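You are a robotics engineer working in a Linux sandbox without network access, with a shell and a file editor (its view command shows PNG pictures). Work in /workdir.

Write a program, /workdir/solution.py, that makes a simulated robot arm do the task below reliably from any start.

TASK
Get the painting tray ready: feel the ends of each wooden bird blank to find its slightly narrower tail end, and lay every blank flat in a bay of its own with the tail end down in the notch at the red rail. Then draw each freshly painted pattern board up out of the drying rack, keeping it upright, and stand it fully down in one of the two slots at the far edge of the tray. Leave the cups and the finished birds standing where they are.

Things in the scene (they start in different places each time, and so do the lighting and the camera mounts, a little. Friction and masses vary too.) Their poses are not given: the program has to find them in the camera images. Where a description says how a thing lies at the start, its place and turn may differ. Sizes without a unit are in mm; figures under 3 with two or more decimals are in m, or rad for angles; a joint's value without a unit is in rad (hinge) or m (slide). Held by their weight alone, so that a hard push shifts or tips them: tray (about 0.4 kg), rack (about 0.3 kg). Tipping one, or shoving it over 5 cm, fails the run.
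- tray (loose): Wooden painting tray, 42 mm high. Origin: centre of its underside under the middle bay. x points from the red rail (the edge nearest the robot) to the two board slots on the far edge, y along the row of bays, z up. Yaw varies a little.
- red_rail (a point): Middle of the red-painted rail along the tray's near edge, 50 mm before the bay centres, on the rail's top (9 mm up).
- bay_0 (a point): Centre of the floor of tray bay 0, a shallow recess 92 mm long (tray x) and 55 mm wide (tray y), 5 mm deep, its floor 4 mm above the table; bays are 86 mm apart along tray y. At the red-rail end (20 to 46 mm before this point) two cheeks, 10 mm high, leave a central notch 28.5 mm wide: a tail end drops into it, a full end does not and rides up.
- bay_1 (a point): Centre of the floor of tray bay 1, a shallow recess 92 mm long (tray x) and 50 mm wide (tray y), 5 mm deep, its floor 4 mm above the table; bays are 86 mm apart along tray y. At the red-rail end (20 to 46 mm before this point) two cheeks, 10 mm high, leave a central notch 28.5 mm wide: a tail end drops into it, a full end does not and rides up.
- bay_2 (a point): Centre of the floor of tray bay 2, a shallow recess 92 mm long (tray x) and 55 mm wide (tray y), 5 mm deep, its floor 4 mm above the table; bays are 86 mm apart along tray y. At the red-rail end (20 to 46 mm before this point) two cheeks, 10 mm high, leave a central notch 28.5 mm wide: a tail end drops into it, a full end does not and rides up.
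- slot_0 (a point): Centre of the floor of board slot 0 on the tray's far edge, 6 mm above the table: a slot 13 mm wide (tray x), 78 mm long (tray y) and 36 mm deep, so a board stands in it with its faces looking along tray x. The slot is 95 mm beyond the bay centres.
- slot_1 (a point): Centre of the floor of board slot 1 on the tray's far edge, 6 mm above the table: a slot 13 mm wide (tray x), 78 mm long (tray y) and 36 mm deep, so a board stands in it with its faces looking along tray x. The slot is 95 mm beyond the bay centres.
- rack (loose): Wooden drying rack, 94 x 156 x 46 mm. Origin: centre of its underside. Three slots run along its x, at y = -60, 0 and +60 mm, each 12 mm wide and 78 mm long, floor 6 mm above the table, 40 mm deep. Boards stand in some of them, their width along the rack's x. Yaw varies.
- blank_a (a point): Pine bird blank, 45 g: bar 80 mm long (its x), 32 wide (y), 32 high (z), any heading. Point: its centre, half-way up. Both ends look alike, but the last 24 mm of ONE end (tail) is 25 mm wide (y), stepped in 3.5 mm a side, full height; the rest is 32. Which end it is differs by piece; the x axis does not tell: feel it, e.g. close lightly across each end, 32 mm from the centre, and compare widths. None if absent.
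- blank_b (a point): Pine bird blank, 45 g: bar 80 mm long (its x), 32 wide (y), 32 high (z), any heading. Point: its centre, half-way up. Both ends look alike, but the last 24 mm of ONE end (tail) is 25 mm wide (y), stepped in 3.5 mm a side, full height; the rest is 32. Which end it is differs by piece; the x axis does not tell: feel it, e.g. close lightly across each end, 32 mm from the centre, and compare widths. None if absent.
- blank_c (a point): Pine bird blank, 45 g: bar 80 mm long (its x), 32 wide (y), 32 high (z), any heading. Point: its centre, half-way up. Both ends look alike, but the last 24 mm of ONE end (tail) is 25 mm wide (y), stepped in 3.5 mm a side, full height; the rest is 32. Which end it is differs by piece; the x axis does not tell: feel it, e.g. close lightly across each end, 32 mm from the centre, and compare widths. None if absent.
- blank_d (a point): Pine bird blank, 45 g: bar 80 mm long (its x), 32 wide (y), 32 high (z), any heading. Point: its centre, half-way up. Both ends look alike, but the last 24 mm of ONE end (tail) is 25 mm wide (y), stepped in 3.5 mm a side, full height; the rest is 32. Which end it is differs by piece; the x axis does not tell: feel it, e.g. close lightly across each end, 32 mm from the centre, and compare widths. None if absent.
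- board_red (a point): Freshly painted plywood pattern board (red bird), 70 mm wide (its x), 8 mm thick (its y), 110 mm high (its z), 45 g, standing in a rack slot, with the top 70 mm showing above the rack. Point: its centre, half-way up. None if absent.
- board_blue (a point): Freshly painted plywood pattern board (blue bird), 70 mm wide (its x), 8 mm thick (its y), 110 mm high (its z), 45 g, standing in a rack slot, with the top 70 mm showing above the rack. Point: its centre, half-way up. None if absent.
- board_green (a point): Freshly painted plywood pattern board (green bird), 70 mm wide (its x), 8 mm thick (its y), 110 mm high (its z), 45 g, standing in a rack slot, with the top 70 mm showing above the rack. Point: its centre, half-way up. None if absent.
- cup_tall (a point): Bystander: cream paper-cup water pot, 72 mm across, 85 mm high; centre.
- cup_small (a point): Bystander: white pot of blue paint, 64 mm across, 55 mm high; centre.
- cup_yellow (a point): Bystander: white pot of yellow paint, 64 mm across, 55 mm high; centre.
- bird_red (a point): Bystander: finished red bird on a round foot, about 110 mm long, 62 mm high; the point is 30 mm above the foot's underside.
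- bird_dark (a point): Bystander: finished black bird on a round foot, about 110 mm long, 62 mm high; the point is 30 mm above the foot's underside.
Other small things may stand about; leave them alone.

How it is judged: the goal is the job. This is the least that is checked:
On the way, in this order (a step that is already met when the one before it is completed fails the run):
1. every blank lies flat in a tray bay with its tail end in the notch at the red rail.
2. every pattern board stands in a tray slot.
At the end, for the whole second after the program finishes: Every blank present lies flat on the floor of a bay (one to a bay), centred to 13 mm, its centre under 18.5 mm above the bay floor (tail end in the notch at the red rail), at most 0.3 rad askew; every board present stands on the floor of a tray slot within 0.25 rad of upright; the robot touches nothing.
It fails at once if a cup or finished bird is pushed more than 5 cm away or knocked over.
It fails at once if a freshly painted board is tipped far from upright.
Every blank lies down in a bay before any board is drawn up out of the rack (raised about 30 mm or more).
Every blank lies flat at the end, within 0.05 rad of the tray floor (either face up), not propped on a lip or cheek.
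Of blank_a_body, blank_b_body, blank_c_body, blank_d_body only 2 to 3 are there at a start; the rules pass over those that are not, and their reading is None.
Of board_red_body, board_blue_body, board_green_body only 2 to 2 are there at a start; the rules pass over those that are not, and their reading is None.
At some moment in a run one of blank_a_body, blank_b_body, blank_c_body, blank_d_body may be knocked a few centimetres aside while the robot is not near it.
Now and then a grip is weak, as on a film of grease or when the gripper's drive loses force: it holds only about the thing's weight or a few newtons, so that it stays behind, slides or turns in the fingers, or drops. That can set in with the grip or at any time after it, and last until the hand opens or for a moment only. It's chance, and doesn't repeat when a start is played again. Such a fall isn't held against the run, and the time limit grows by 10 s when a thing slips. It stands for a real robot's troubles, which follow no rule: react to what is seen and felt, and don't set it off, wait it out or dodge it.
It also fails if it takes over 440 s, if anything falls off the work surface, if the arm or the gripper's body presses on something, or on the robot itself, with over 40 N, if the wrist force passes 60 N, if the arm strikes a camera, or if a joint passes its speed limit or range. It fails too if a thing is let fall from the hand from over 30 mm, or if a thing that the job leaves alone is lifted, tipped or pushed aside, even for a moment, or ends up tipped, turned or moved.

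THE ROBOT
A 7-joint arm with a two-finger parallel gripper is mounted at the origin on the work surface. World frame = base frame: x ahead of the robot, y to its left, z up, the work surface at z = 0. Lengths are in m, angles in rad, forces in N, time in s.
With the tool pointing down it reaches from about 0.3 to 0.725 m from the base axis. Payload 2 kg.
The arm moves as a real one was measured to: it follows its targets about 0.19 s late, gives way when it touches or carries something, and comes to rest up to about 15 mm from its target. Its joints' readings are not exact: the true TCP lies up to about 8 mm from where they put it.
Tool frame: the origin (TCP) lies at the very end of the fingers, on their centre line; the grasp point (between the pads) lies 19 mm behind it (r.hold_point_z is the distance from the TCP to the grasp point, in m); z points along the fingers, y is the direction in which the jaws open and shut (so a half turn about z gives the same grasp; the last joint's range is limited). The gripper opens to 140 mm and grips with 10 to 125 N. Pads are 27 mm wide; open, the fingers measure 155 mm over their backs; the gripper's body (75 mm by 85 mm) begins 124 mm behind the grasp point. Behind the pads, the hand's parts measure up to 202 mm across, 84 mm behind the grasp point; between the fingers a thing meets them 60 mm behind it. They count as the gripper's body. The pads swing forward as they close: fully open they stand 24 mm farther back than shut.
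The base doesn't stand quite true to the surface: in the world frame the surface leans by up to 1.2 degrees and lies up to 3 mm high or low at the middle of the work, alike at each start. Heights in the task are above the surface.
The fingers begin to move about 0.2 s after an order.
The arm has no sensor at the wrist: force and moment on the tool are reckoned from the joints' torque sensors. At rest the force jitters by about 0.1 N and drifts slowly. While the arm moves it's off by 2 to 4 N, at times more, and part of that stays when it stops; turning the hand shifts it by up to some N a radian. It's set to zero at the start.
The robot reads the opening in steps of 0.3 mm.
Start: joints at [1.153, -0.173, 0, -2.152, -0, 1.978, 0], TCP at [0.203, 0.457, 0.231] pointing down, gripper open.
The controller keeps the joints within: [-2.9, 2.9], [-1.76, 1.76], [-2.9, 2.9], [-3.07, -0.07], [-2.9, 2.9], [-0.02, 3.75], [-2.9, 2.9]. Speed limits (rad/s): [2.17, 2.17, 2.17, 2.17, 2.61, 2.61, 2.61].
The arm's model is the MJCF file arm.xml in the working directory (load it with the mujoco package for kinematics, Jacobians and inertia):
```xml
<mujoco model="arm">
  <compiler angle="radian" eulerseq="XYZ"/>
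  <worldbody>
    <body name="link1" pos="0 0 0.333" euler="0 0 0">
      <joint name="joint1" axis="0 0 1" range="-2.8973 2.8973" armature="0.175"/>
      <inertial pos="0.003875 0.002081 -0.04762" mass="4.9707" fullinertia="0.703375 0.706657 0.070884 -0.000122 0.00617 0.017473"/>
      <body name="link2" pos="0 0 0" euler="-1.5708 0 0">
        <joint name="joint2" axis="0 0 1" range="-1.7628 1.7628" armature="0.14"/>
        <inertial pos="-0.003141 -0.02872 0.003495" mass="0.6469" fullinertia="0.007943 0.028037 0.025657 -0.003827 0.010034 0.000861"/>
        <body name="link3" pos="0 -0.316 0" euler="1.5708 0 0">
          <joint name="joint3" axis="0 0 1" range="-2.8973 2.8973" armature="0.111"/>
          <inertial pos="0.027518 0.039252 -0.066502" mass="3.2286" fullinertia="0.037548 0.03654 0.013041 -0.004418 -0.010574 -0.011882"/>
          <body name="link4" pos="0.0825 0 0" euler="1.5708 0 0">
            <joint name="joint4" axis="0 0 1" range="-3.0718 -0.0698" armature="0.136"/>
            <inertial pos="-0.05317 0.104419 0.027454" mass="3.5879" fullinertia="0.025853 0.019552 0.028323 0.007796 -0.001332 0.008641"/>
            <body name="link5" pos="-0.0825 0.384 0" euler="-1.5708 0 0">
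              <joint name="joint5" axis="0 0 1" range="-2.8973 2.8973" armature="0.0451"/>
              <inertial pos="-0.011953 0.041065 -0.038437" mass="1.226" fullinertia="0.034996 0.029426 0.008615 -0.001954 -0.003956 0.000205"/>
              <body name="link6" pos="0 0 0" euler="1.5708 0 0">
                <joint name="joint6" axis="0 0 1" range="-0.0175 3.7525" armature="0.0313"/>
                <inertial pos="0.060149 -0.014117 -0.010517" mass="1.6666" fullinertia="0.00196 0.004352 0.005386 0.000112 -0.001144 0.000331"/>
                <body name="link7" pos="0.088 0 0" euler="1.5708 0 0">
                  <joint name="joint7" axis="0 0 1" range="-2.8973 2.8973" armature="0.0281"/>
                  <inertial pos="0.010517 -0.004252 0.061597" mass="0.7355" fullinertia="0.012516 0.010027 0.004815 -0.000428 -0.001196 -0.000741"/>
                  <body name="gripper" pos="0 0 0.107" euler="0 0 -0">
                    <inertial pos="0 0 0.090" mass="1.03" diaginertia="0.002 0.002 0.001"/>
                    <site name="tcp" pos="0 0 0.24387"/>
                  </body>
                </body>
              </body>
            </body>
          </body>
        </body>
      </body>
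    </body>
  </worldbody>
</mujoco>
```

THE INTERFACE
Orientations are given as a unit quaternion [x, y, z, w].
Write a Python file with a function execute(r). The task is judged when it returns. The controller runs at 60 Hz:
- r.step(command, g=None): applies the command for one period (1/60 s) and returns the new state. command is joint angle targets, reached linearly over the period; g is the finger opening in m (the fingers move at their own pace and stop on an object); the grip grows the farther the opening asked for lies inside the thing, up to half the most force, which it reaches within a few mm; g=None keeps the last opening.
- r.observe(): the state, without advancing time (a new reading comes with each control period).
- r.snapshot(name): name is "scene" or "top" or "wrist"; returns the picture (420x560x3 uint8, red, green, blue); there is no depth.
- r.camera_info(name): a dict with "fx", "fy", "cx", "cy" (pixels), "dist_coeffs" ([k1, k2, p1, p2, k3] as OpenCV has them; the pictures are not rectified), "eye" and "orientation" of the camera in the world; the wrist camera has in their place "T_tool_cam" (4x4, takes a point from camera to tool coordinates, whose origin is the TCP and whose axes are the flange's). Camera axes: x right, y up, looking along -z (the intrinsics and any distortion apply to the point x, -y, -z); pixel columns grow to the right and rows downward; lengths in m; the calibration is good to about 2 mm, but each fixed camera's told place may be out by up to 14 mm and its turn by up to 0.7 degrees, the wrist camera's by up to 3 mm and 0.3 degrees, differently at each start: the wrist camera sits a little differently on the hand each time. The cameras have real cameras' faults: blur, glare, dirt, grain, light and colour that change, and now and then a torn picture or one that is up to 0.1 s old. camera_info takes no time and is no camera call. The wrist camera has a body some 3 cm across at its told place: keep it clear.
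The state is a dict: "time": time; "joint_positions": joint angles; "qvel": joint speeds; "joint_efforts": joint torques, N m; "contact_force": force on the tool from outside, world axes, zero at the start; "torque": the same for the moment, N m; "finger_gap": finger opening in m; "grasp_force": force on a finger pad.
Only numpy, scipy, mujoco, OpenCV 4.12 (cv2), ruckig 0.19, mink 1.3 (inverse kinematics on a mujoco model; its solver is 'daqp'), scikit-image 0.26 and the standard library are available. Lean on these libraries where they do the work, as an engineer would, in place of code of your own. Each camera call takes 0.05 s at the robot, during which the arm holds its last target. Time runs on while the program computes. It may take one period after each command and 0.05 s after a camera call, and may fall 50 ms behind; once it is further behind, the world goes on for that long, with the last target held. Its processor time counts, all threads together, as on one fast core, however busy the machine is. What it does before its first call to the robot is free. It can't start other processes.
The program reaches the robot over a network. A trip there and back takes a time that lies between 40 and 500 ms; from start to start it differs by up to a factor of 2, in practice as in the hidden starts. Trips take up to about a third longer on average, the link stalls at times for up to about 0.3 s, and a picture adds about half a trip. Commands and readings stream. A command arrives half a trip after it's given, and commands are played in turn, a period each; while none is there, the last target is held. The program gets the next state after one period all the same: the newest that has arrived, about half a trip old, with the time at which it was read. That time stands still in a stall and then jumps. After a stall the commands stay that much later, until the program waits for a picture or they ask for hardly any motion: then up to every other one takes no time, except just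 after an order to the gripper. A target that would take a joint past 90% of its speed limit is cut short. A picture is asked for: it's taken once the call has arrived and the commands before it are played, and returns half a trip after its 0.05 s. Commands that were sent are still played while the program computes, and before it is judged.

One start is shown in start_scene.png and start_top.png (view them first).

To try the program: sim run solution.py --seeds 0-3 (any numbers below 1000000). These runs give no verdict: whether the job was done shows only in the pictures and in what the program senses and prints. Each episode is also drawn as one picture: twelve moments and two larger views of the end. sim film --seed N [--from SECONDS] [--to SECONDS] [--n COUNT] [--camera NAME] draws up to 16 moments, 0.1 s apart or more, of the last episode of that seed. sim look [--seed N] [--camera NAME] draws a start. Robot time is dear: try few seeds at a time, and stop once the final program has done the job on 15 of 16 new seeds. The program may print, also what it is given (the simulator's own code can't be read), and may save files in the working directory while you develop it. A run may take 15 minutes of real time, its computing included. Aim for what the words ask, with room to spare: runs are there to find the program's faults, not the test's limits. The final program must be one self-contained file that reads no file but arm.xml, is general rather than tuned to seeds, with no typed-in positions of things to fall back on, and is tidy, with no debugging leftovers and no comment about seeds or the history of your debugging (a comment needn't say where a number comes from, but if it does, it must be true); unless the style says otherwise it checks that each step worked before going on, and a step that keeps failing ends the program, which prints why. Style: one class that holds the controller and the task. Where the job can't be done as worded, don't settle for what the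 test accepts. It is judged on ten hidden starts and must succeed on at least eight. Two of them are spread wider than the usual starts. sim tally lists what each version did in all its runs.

View /workdir/start_scene.png

View /workdir/start_top.png

```bash
cd /workdir; ls -la; sim --help; sim run --help; sim look --help; sim film --help; nproc; free -g; python -V
```

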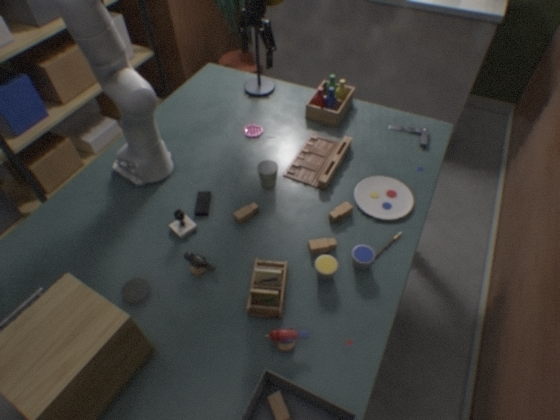

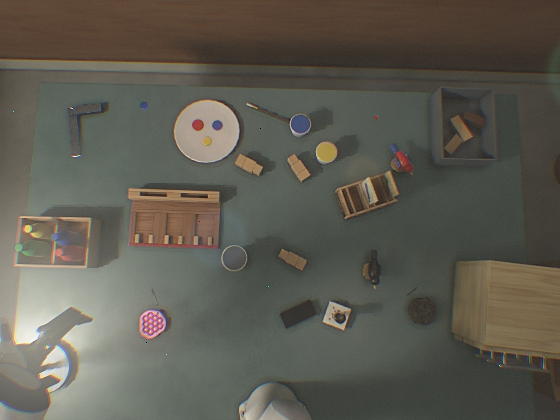

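```text
total 632
drwxr-xr-x  3 agent agent   4096 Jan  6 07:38 .
drwxr-xr-x 23 root  root    4096 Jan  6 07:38 ..
-rw-r--r--  1 agent agent   2534 Jan  1  1970 arm.xml
drwxr-xr-x  2 agent agent   4096 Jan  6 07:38 pics
-rw-r--r--  1 agent agent 331449 Jan  1  1970 start_scene.png
-rw-r--r--  1 agent agent 298902 Jan  1  1970 start_top.png
usage: sim [-h] {run,look,film,tally} ...

positional arguments:
  {run,look,film,tally}

options:
  -h, --help            show this help message and exit
usage: sim run [-h] [--seeds SEEDS] [--film] program

positional arguments:
  program

options:
  -h, --help     show this help message and exit
  --seeds SEEDS
  --film
usage: sim look [-h] [--seed SEED] [--camera CAMERA]

options:
  -h, --help       show this help message and exit
  --seed SEED
  --camera CAMERA
usage: sim film [-h] [--seed SEED] [--from START] [--to STOP] [--n N]
                [--camera CAMERA]

options:
  -h, --help       show this help message and exit
  --seed SEED
  --from START
  --to STOP
  --n N
  --camera CAMERA
4
               total        used        free      shared  buff/cache   available
Mem:               7           0           6           0           0           7
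Swap:              0           0           0
Python 3.13.15
```

```bash
cd /workdir; for s in 0 1 2 3 4 5; do sim look --seed $s --camera top; done; sim look --seed 0 --camera wrist; sim look --seed 0; ls -la pics; sim tally; python -c "import matplotlib; print(1)"; pip list 2>/dev/null
```

```text
picture: /workdir/pics/look_1.png
picture: /workdir/pics/look_2.png
picture: /workdir/pics/look_3.png
picture: /workdir/pics/look_4.png
picture: /workdir/pics/look_5.png
picture: /workdir/pics/look_6.png
picture: /workdir/pics/look_7.png
picture: /workdir/pics/look_8.png
total 2740
drwxr-xr-x 2 agent agent   4096 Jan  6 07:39 .
drwxr-xr-x 3 agent agent   4096 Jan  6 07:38 ..
-rw-r--r-- 1 agent agent 307656 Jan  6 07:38 look_1.png
-rw-r--r-- 1 agent agent 318548 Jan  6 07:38 look_2.png
-rw-r--r-- 1 agent agent 478265 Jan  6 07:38 look_3.png
-rw-r--r-- 1 agent agent 356440 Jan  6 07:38 look_4.png
-rw-r--r-- 1 agent agent 311752 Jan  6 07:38 look_5.png
-rw-r--r-- 1 agent agent 307861 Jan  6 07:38 look_6.png
-rw-r--r-- 1 agent agent 362446 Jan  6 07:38 look_7.png
-rw-r--r-- 1 agent agent 334204 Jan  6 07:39 look_8.png
no runs yet
Traceback (most recent call last):
  File "<string>", line 1, in <module>
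    import matplotlib; print(1)
    ^^^^^^^^^^^^^^^^^
ModuleNotFoundError: No module named 'matplotlib'
```

```bash
cd /workdir; python -c "
import cv2,numpy as np
I=[cv2.imread(f'pics/look_{i}.png') for i in range(1,9)]
print([i.shape for i in I])
cv2.imwrite('m.png',np.vstack([np.hstack(I[0:3]),np.hstack(I[3:6])]))
cv2.imwrite('m2.png',np.hstack(I[6:8]))
"
```

View /workdir/m.png

View /workdir/m2.png

```text
[(420, 560, 3), (420, 560, 3), (420, 560, 3), (420, 560, 3), (420, 560, 3), (420, 560, 3), (420, 560, 3), (420, 560, 3)]
```

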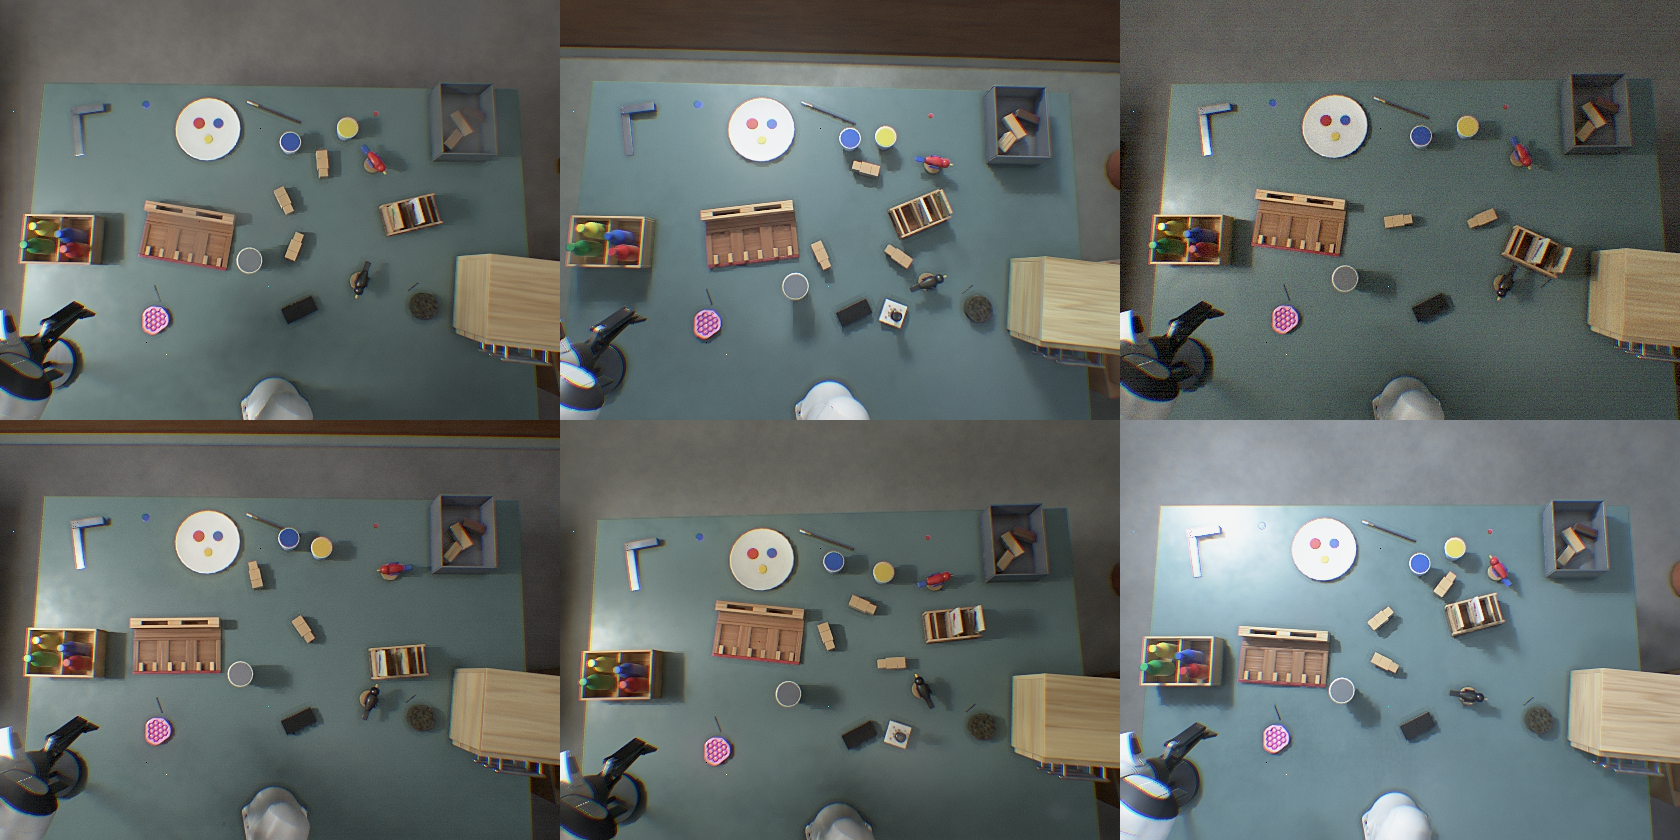

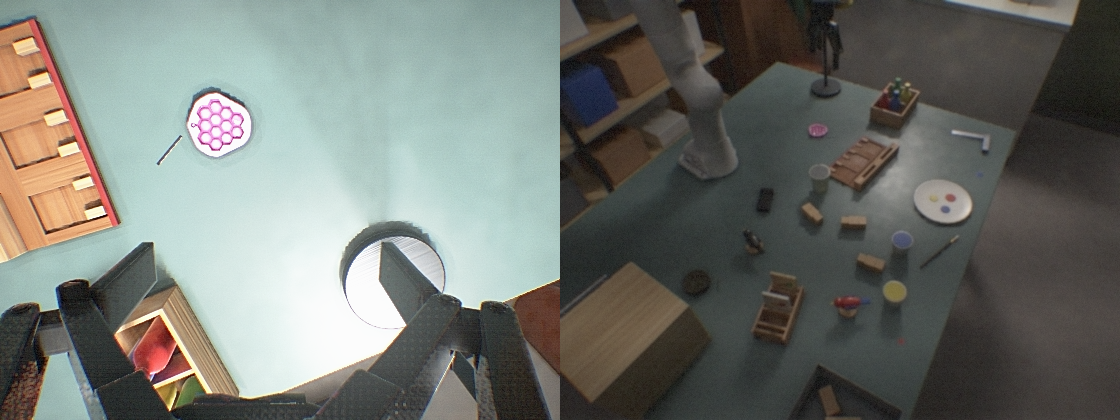

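```bash
mkdir -p /workdir/dev /workdir/data; cd /workdir; cat > dev/probe0.py <<'E'
import numpy as np, pickle, time, os
def execute(r):
    np.set_printoptions(precision=4,suppress=True)
    for n in ('top','scene','wrist'): print(n, r.camera_info(n))
    print(r.observe(), r.hold_point_z, [a for a in dir(r) if not a.startswith('_')], os.getcwd())
    for n in ('top','wrist'):
        t=r.observe()['time']; r.snapshot(n); print(n, r.observe()['time']-t)
E
sim run dev/probe0.py --seeds 0
```

```text
seed 0: ran (2.35 s)
  peaks (forces smoothed over 0.04 s; joint_speed as a share of its limit): {'wrist_N': 0.08, 'joint_speed': 0.0}
  printed:
    top {'fx': 404.2675, 'fy': 404.39000000000004, 'cx': 282.69666666666666, 'cy': 211.36083333333335, 'dist_coeffs': array([ 0.0059, -0.0444, -0.0001, -0.0001,  0.03  ]), 'eye': array([ 0.372 , -0.0301,  1.2115]), 'orientation': array([ 0.0562, -0.0478, -0.7036,  0.7068])}
    scene {'fx': 376.075, 'fy': 375.90000000000003, 'cx': 280.375, 'cy': 209.85, 'dist_coeffs': array([-0.028 ,  0.0185,  0.    ,  0.    ,  0.    ]), 'eye': array([ 0.8845, -0.7246,  0.9766]), 'orientation': array([0.3423, 0.077 , 0.2287, 0.9081])}
    wrist {'fx': 342.44, 'fy': 342.04625000000004, 'cx': 282.32625, 'cy': 209.6225, 'dist_coeffs': array([-0.0546,  0.0603,  0.0001,  0.0009, -0.0196]), 'T_tool_cam': array([[ 0.0009, -0.9701, -0.2428, -0.0815],
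           [-1.    , -0.001 ,  0.0003, -0.009 ],
           [-0.0005,  0.2428, -0.9701, -0.2236],
           [ 0.    ,  0.    ,  0.    ,  1.    ]])}
    {'time': 0.0, 'joint_positions': array([ 1.153 , -0.1743, -0.0004, -2.1508, -0.    ,  1.9785,  0.    ]), 'qvel': array([-0.0033, -0.0017, -0.0029, -0.0003,  0.0016,  0.0046,  0.0004]), 'joint_efforts': array([  0.19  , -25.7409,   0.0806,  23.5546,   0.6487,   2.4412,
            -0.0182]), 'contact_force': array([0., 0., 0.]), 'torque': array([-0.0014, -0.0009, -0.0022]), 'grasp_force': 0.0, 'finger_gap': 0.13992} 0.0188 ['PlanningError', 'camera_info', 'hold_point_z', 'observe', 'snapshot', 'step'] /workdir
    top 0.3833
    wrist 0.5
1 run
```

```bash
cd /workdir; cat > dev/probe1.py <<'E'
import numpy as np, pickle, time, os, mujoco
from scipy.spatial.transform import Rotation as Rot
m=mujoco.MjModel.from_xml_path('arm.xml'); d=mujoco.MjData(m)
def fk(q):
    d.qpos[:]=q; mujoco.mj_kinematics(m,d); return d.site_xpos[0].copy(), d.site_xmat[0].reshape(3,3).copy()
def ik(p,R,q):
    q=q.copy(); J=np.zeros((6,7)); idx=[0,1,3,4,5,6]
    for _ in range(20):
        p0,R0=fk(q); e=np.r_[p-p0,Rot.from_matrix(R@R0.T).as_rotvec()]
        if np.abs(e).max()<1e-5: break
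        mujoco.mj_comPos(m,d); mujoco.mj_jacSite(m,d,J[:3],J[3:],0)
        q[idx]+=np.linalg.solve(J[:,idx],e)
    return q
def down(y): return Rot.from_euler('z',y).as_matrix()@np.diag([1,-1,-1.])
def execute(r):
    np.set_printoptions(precision=4,suppress=True)
    s=r.observe(); S=dict(q=s['joint_positions'].copy()); S['q'][2]=0
    S['p'],R=fk(S['q']); S['y']=np.arctan2(R[1,0],R[0,0]); print(S)
    log=[];pics=[]
    def step(g=None):
        s=r.step(S['q'],g); log.append((S['q'].copy(),s)); return s
    def move(p,y,T,g=None):
        p0,y0=S['p'],S['y']; n=int(T*60)
        for i in range(1,n+1):
            u=i/n; u=u**3*(10-15*u+6*u*u)
            S['p']=p0+(np.array(p)-p0)*u; S['y']=y0+(y-y0)*u
            S['q']=ik(S['p'],down(S['y']),S['q']); step(g)
    def wait(T,g=None):
        for i in range(int(T*60)): s=step(g)
        return s
    def snap(n='wrist'):
        im=r.snapshot(n); s=step(); pics.append((n,im,s)); print(n,s['time'],(fk(s['joint_positions'])[0]-S['p'])*1000,s['finger_gap'],s['contact_force'])
    snap('top');snap('scene');snap()
    for g in (0.1,0.06,0.032,0.008,0.0):
        wait(1.2,g); snap()
    move([.42,.28,.25],0,2.5,0.14); wait(1); snap(); snap('scene')
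    move([.50,.28,.13],0,1.5); wait(1); snap()
    move([.56,.28,.13],1.57,2); wait(1); snap();snap('scene')
    move([.52,.0,.25],0,2.5,0.06); wait(1); snap(); snap('scene')
    move([.52,-.3,.25],0,2); wait(1); snap()
    move([.54,-.38,.16],0,1.5); wait(1); snap()
    for k in range(6):
        move(S['p']+[0.002,0,0],0,0.2); wait(.6)
    for k in range(6):
        move(S['p']+[0,0.002,0],0,0.2); wait(.6)
    for k in range(6):
        move(S['p']+[0,0,0.002],0,0.2); wait(.6)
    pickle.dump((log,pics,{n:r.camera_info(n) for n in ('top','scene','wrist')}),open('data/p1.pkl','wb'))
E
sim run dev/probe1.py --seeds 0
python -c "
import pickle,cv2,numpy as np
log,pics,info=pickle.load(open('data/p1.pkl','rb'))
W=[p[1][...,::-1] for p in pics if p[0]=='wrist']
print(len(W))
cv2.imwrite('m.png',np.vstack([np.hstack(W[0:3]),np.hstack(W[3:6])]))
cv2.imwrite('m2.png',np.vstack([np.hstack(W[6:9]),np.hstack(W[9:12])]))
"
```

View /workdir/m.png

View /workdir/m2.png

```text
seed 0: ran (49.01 s, 0.07 s of it while the program computed)
  peaks (forces smoothed over 0.04 s; joint_speed as a share of its limit): {'wrist_N': 1.31, 'joint_speed': 0.57}
  printed:
    {'q': array([ 1.153 , -0.1743,  0.    , -2.1508, -0.    ,  1.9785,  0.    ]), 'p': array([0.2031, 0.4575, 0.2321]), 'y': np.float64(1.1529684513803495)}
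    top 0.4 [ 0.19   -0.0719  0.005 ] 0.13992 [ 0.0143 -0.0256  0.0286]
    scene 0.9167 [ 0.1917 -0.0815 -0.0054] 0.13992 [ 0.0518 -0.0005  0.0068]
    wrist 1.4417 [ 0.1854 -0.0835 -0.0164] 0.13992 [-0.0574 -0.0887 -0.1445]
    wrist 3.175 [ 0.1849 -0.0724  0.0007] 0.099905 [ 0.0932  0.0488 -0.3951]
    wrist 4.8667 [ 0.1863 -0.0761 -0.0076] 0.05989 [ 0.0073  0.0851 -0.2512]
    wrist 6.6083 [ 0.1917 -0.0821 -0.0014] 0.032064999999999996 [ 0.157   0.1862 -0.423 ]
    wrist 8.3417 [ 0.1914 -0.0755  0.    ] 0.00795 [ 0.1072  0.2035 -0.2071]
    wrist 10.0667 [ 0.1857 -0.0695 -0.0076] 0.0 [ 0.0783 -0.1011 -0.1584]
    wrist 14.125 [ 3.4072  0.8552 -0.3405] 0.13992 [ 6.8843 -6.1932 -0.0705]
    scene 14.6583 [ 3.4142  0.8599 -0.3342] 0.13992 [ 6.7984 -6.2404 -0.0631]
    wrist 17.7 [-4.2183 -3.0612  2.1451] 0.13992 [ 6.4589 -6.63   -1.317 ]
    wrist 21.2417 [2.374  0.4112 1.4593] 0.13992 [-4.4794  0.8395  0.1006]
    scene 21.7917 [2.3827 0.4142 1.4615] 0.13992 [-4.361   0.9936  0.0832]
    wrist 25.8333 [12.3682 -0.2068 -0.5367] 0.05989 [ 5.9159 -5.7909 -0.2957]
    scene 26.3333 [12.3688 -0.2023 -0.5491] 0.05989 [ 5.873  -5.7794 -0.3057]
    wrist 29.925 [ 3.4577 -0.3015  0.3007] 0.05989 [ 6.4212 -5.7395 -0.4707]
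    wrist 32.9833 [-4.0349  4.6817  2.5601] 0.05989 [ 6.6159 -6.1794  0.2011]
seed 0 drawn, picture: /workdir/pics/film_2_0.png
1 run
12
```

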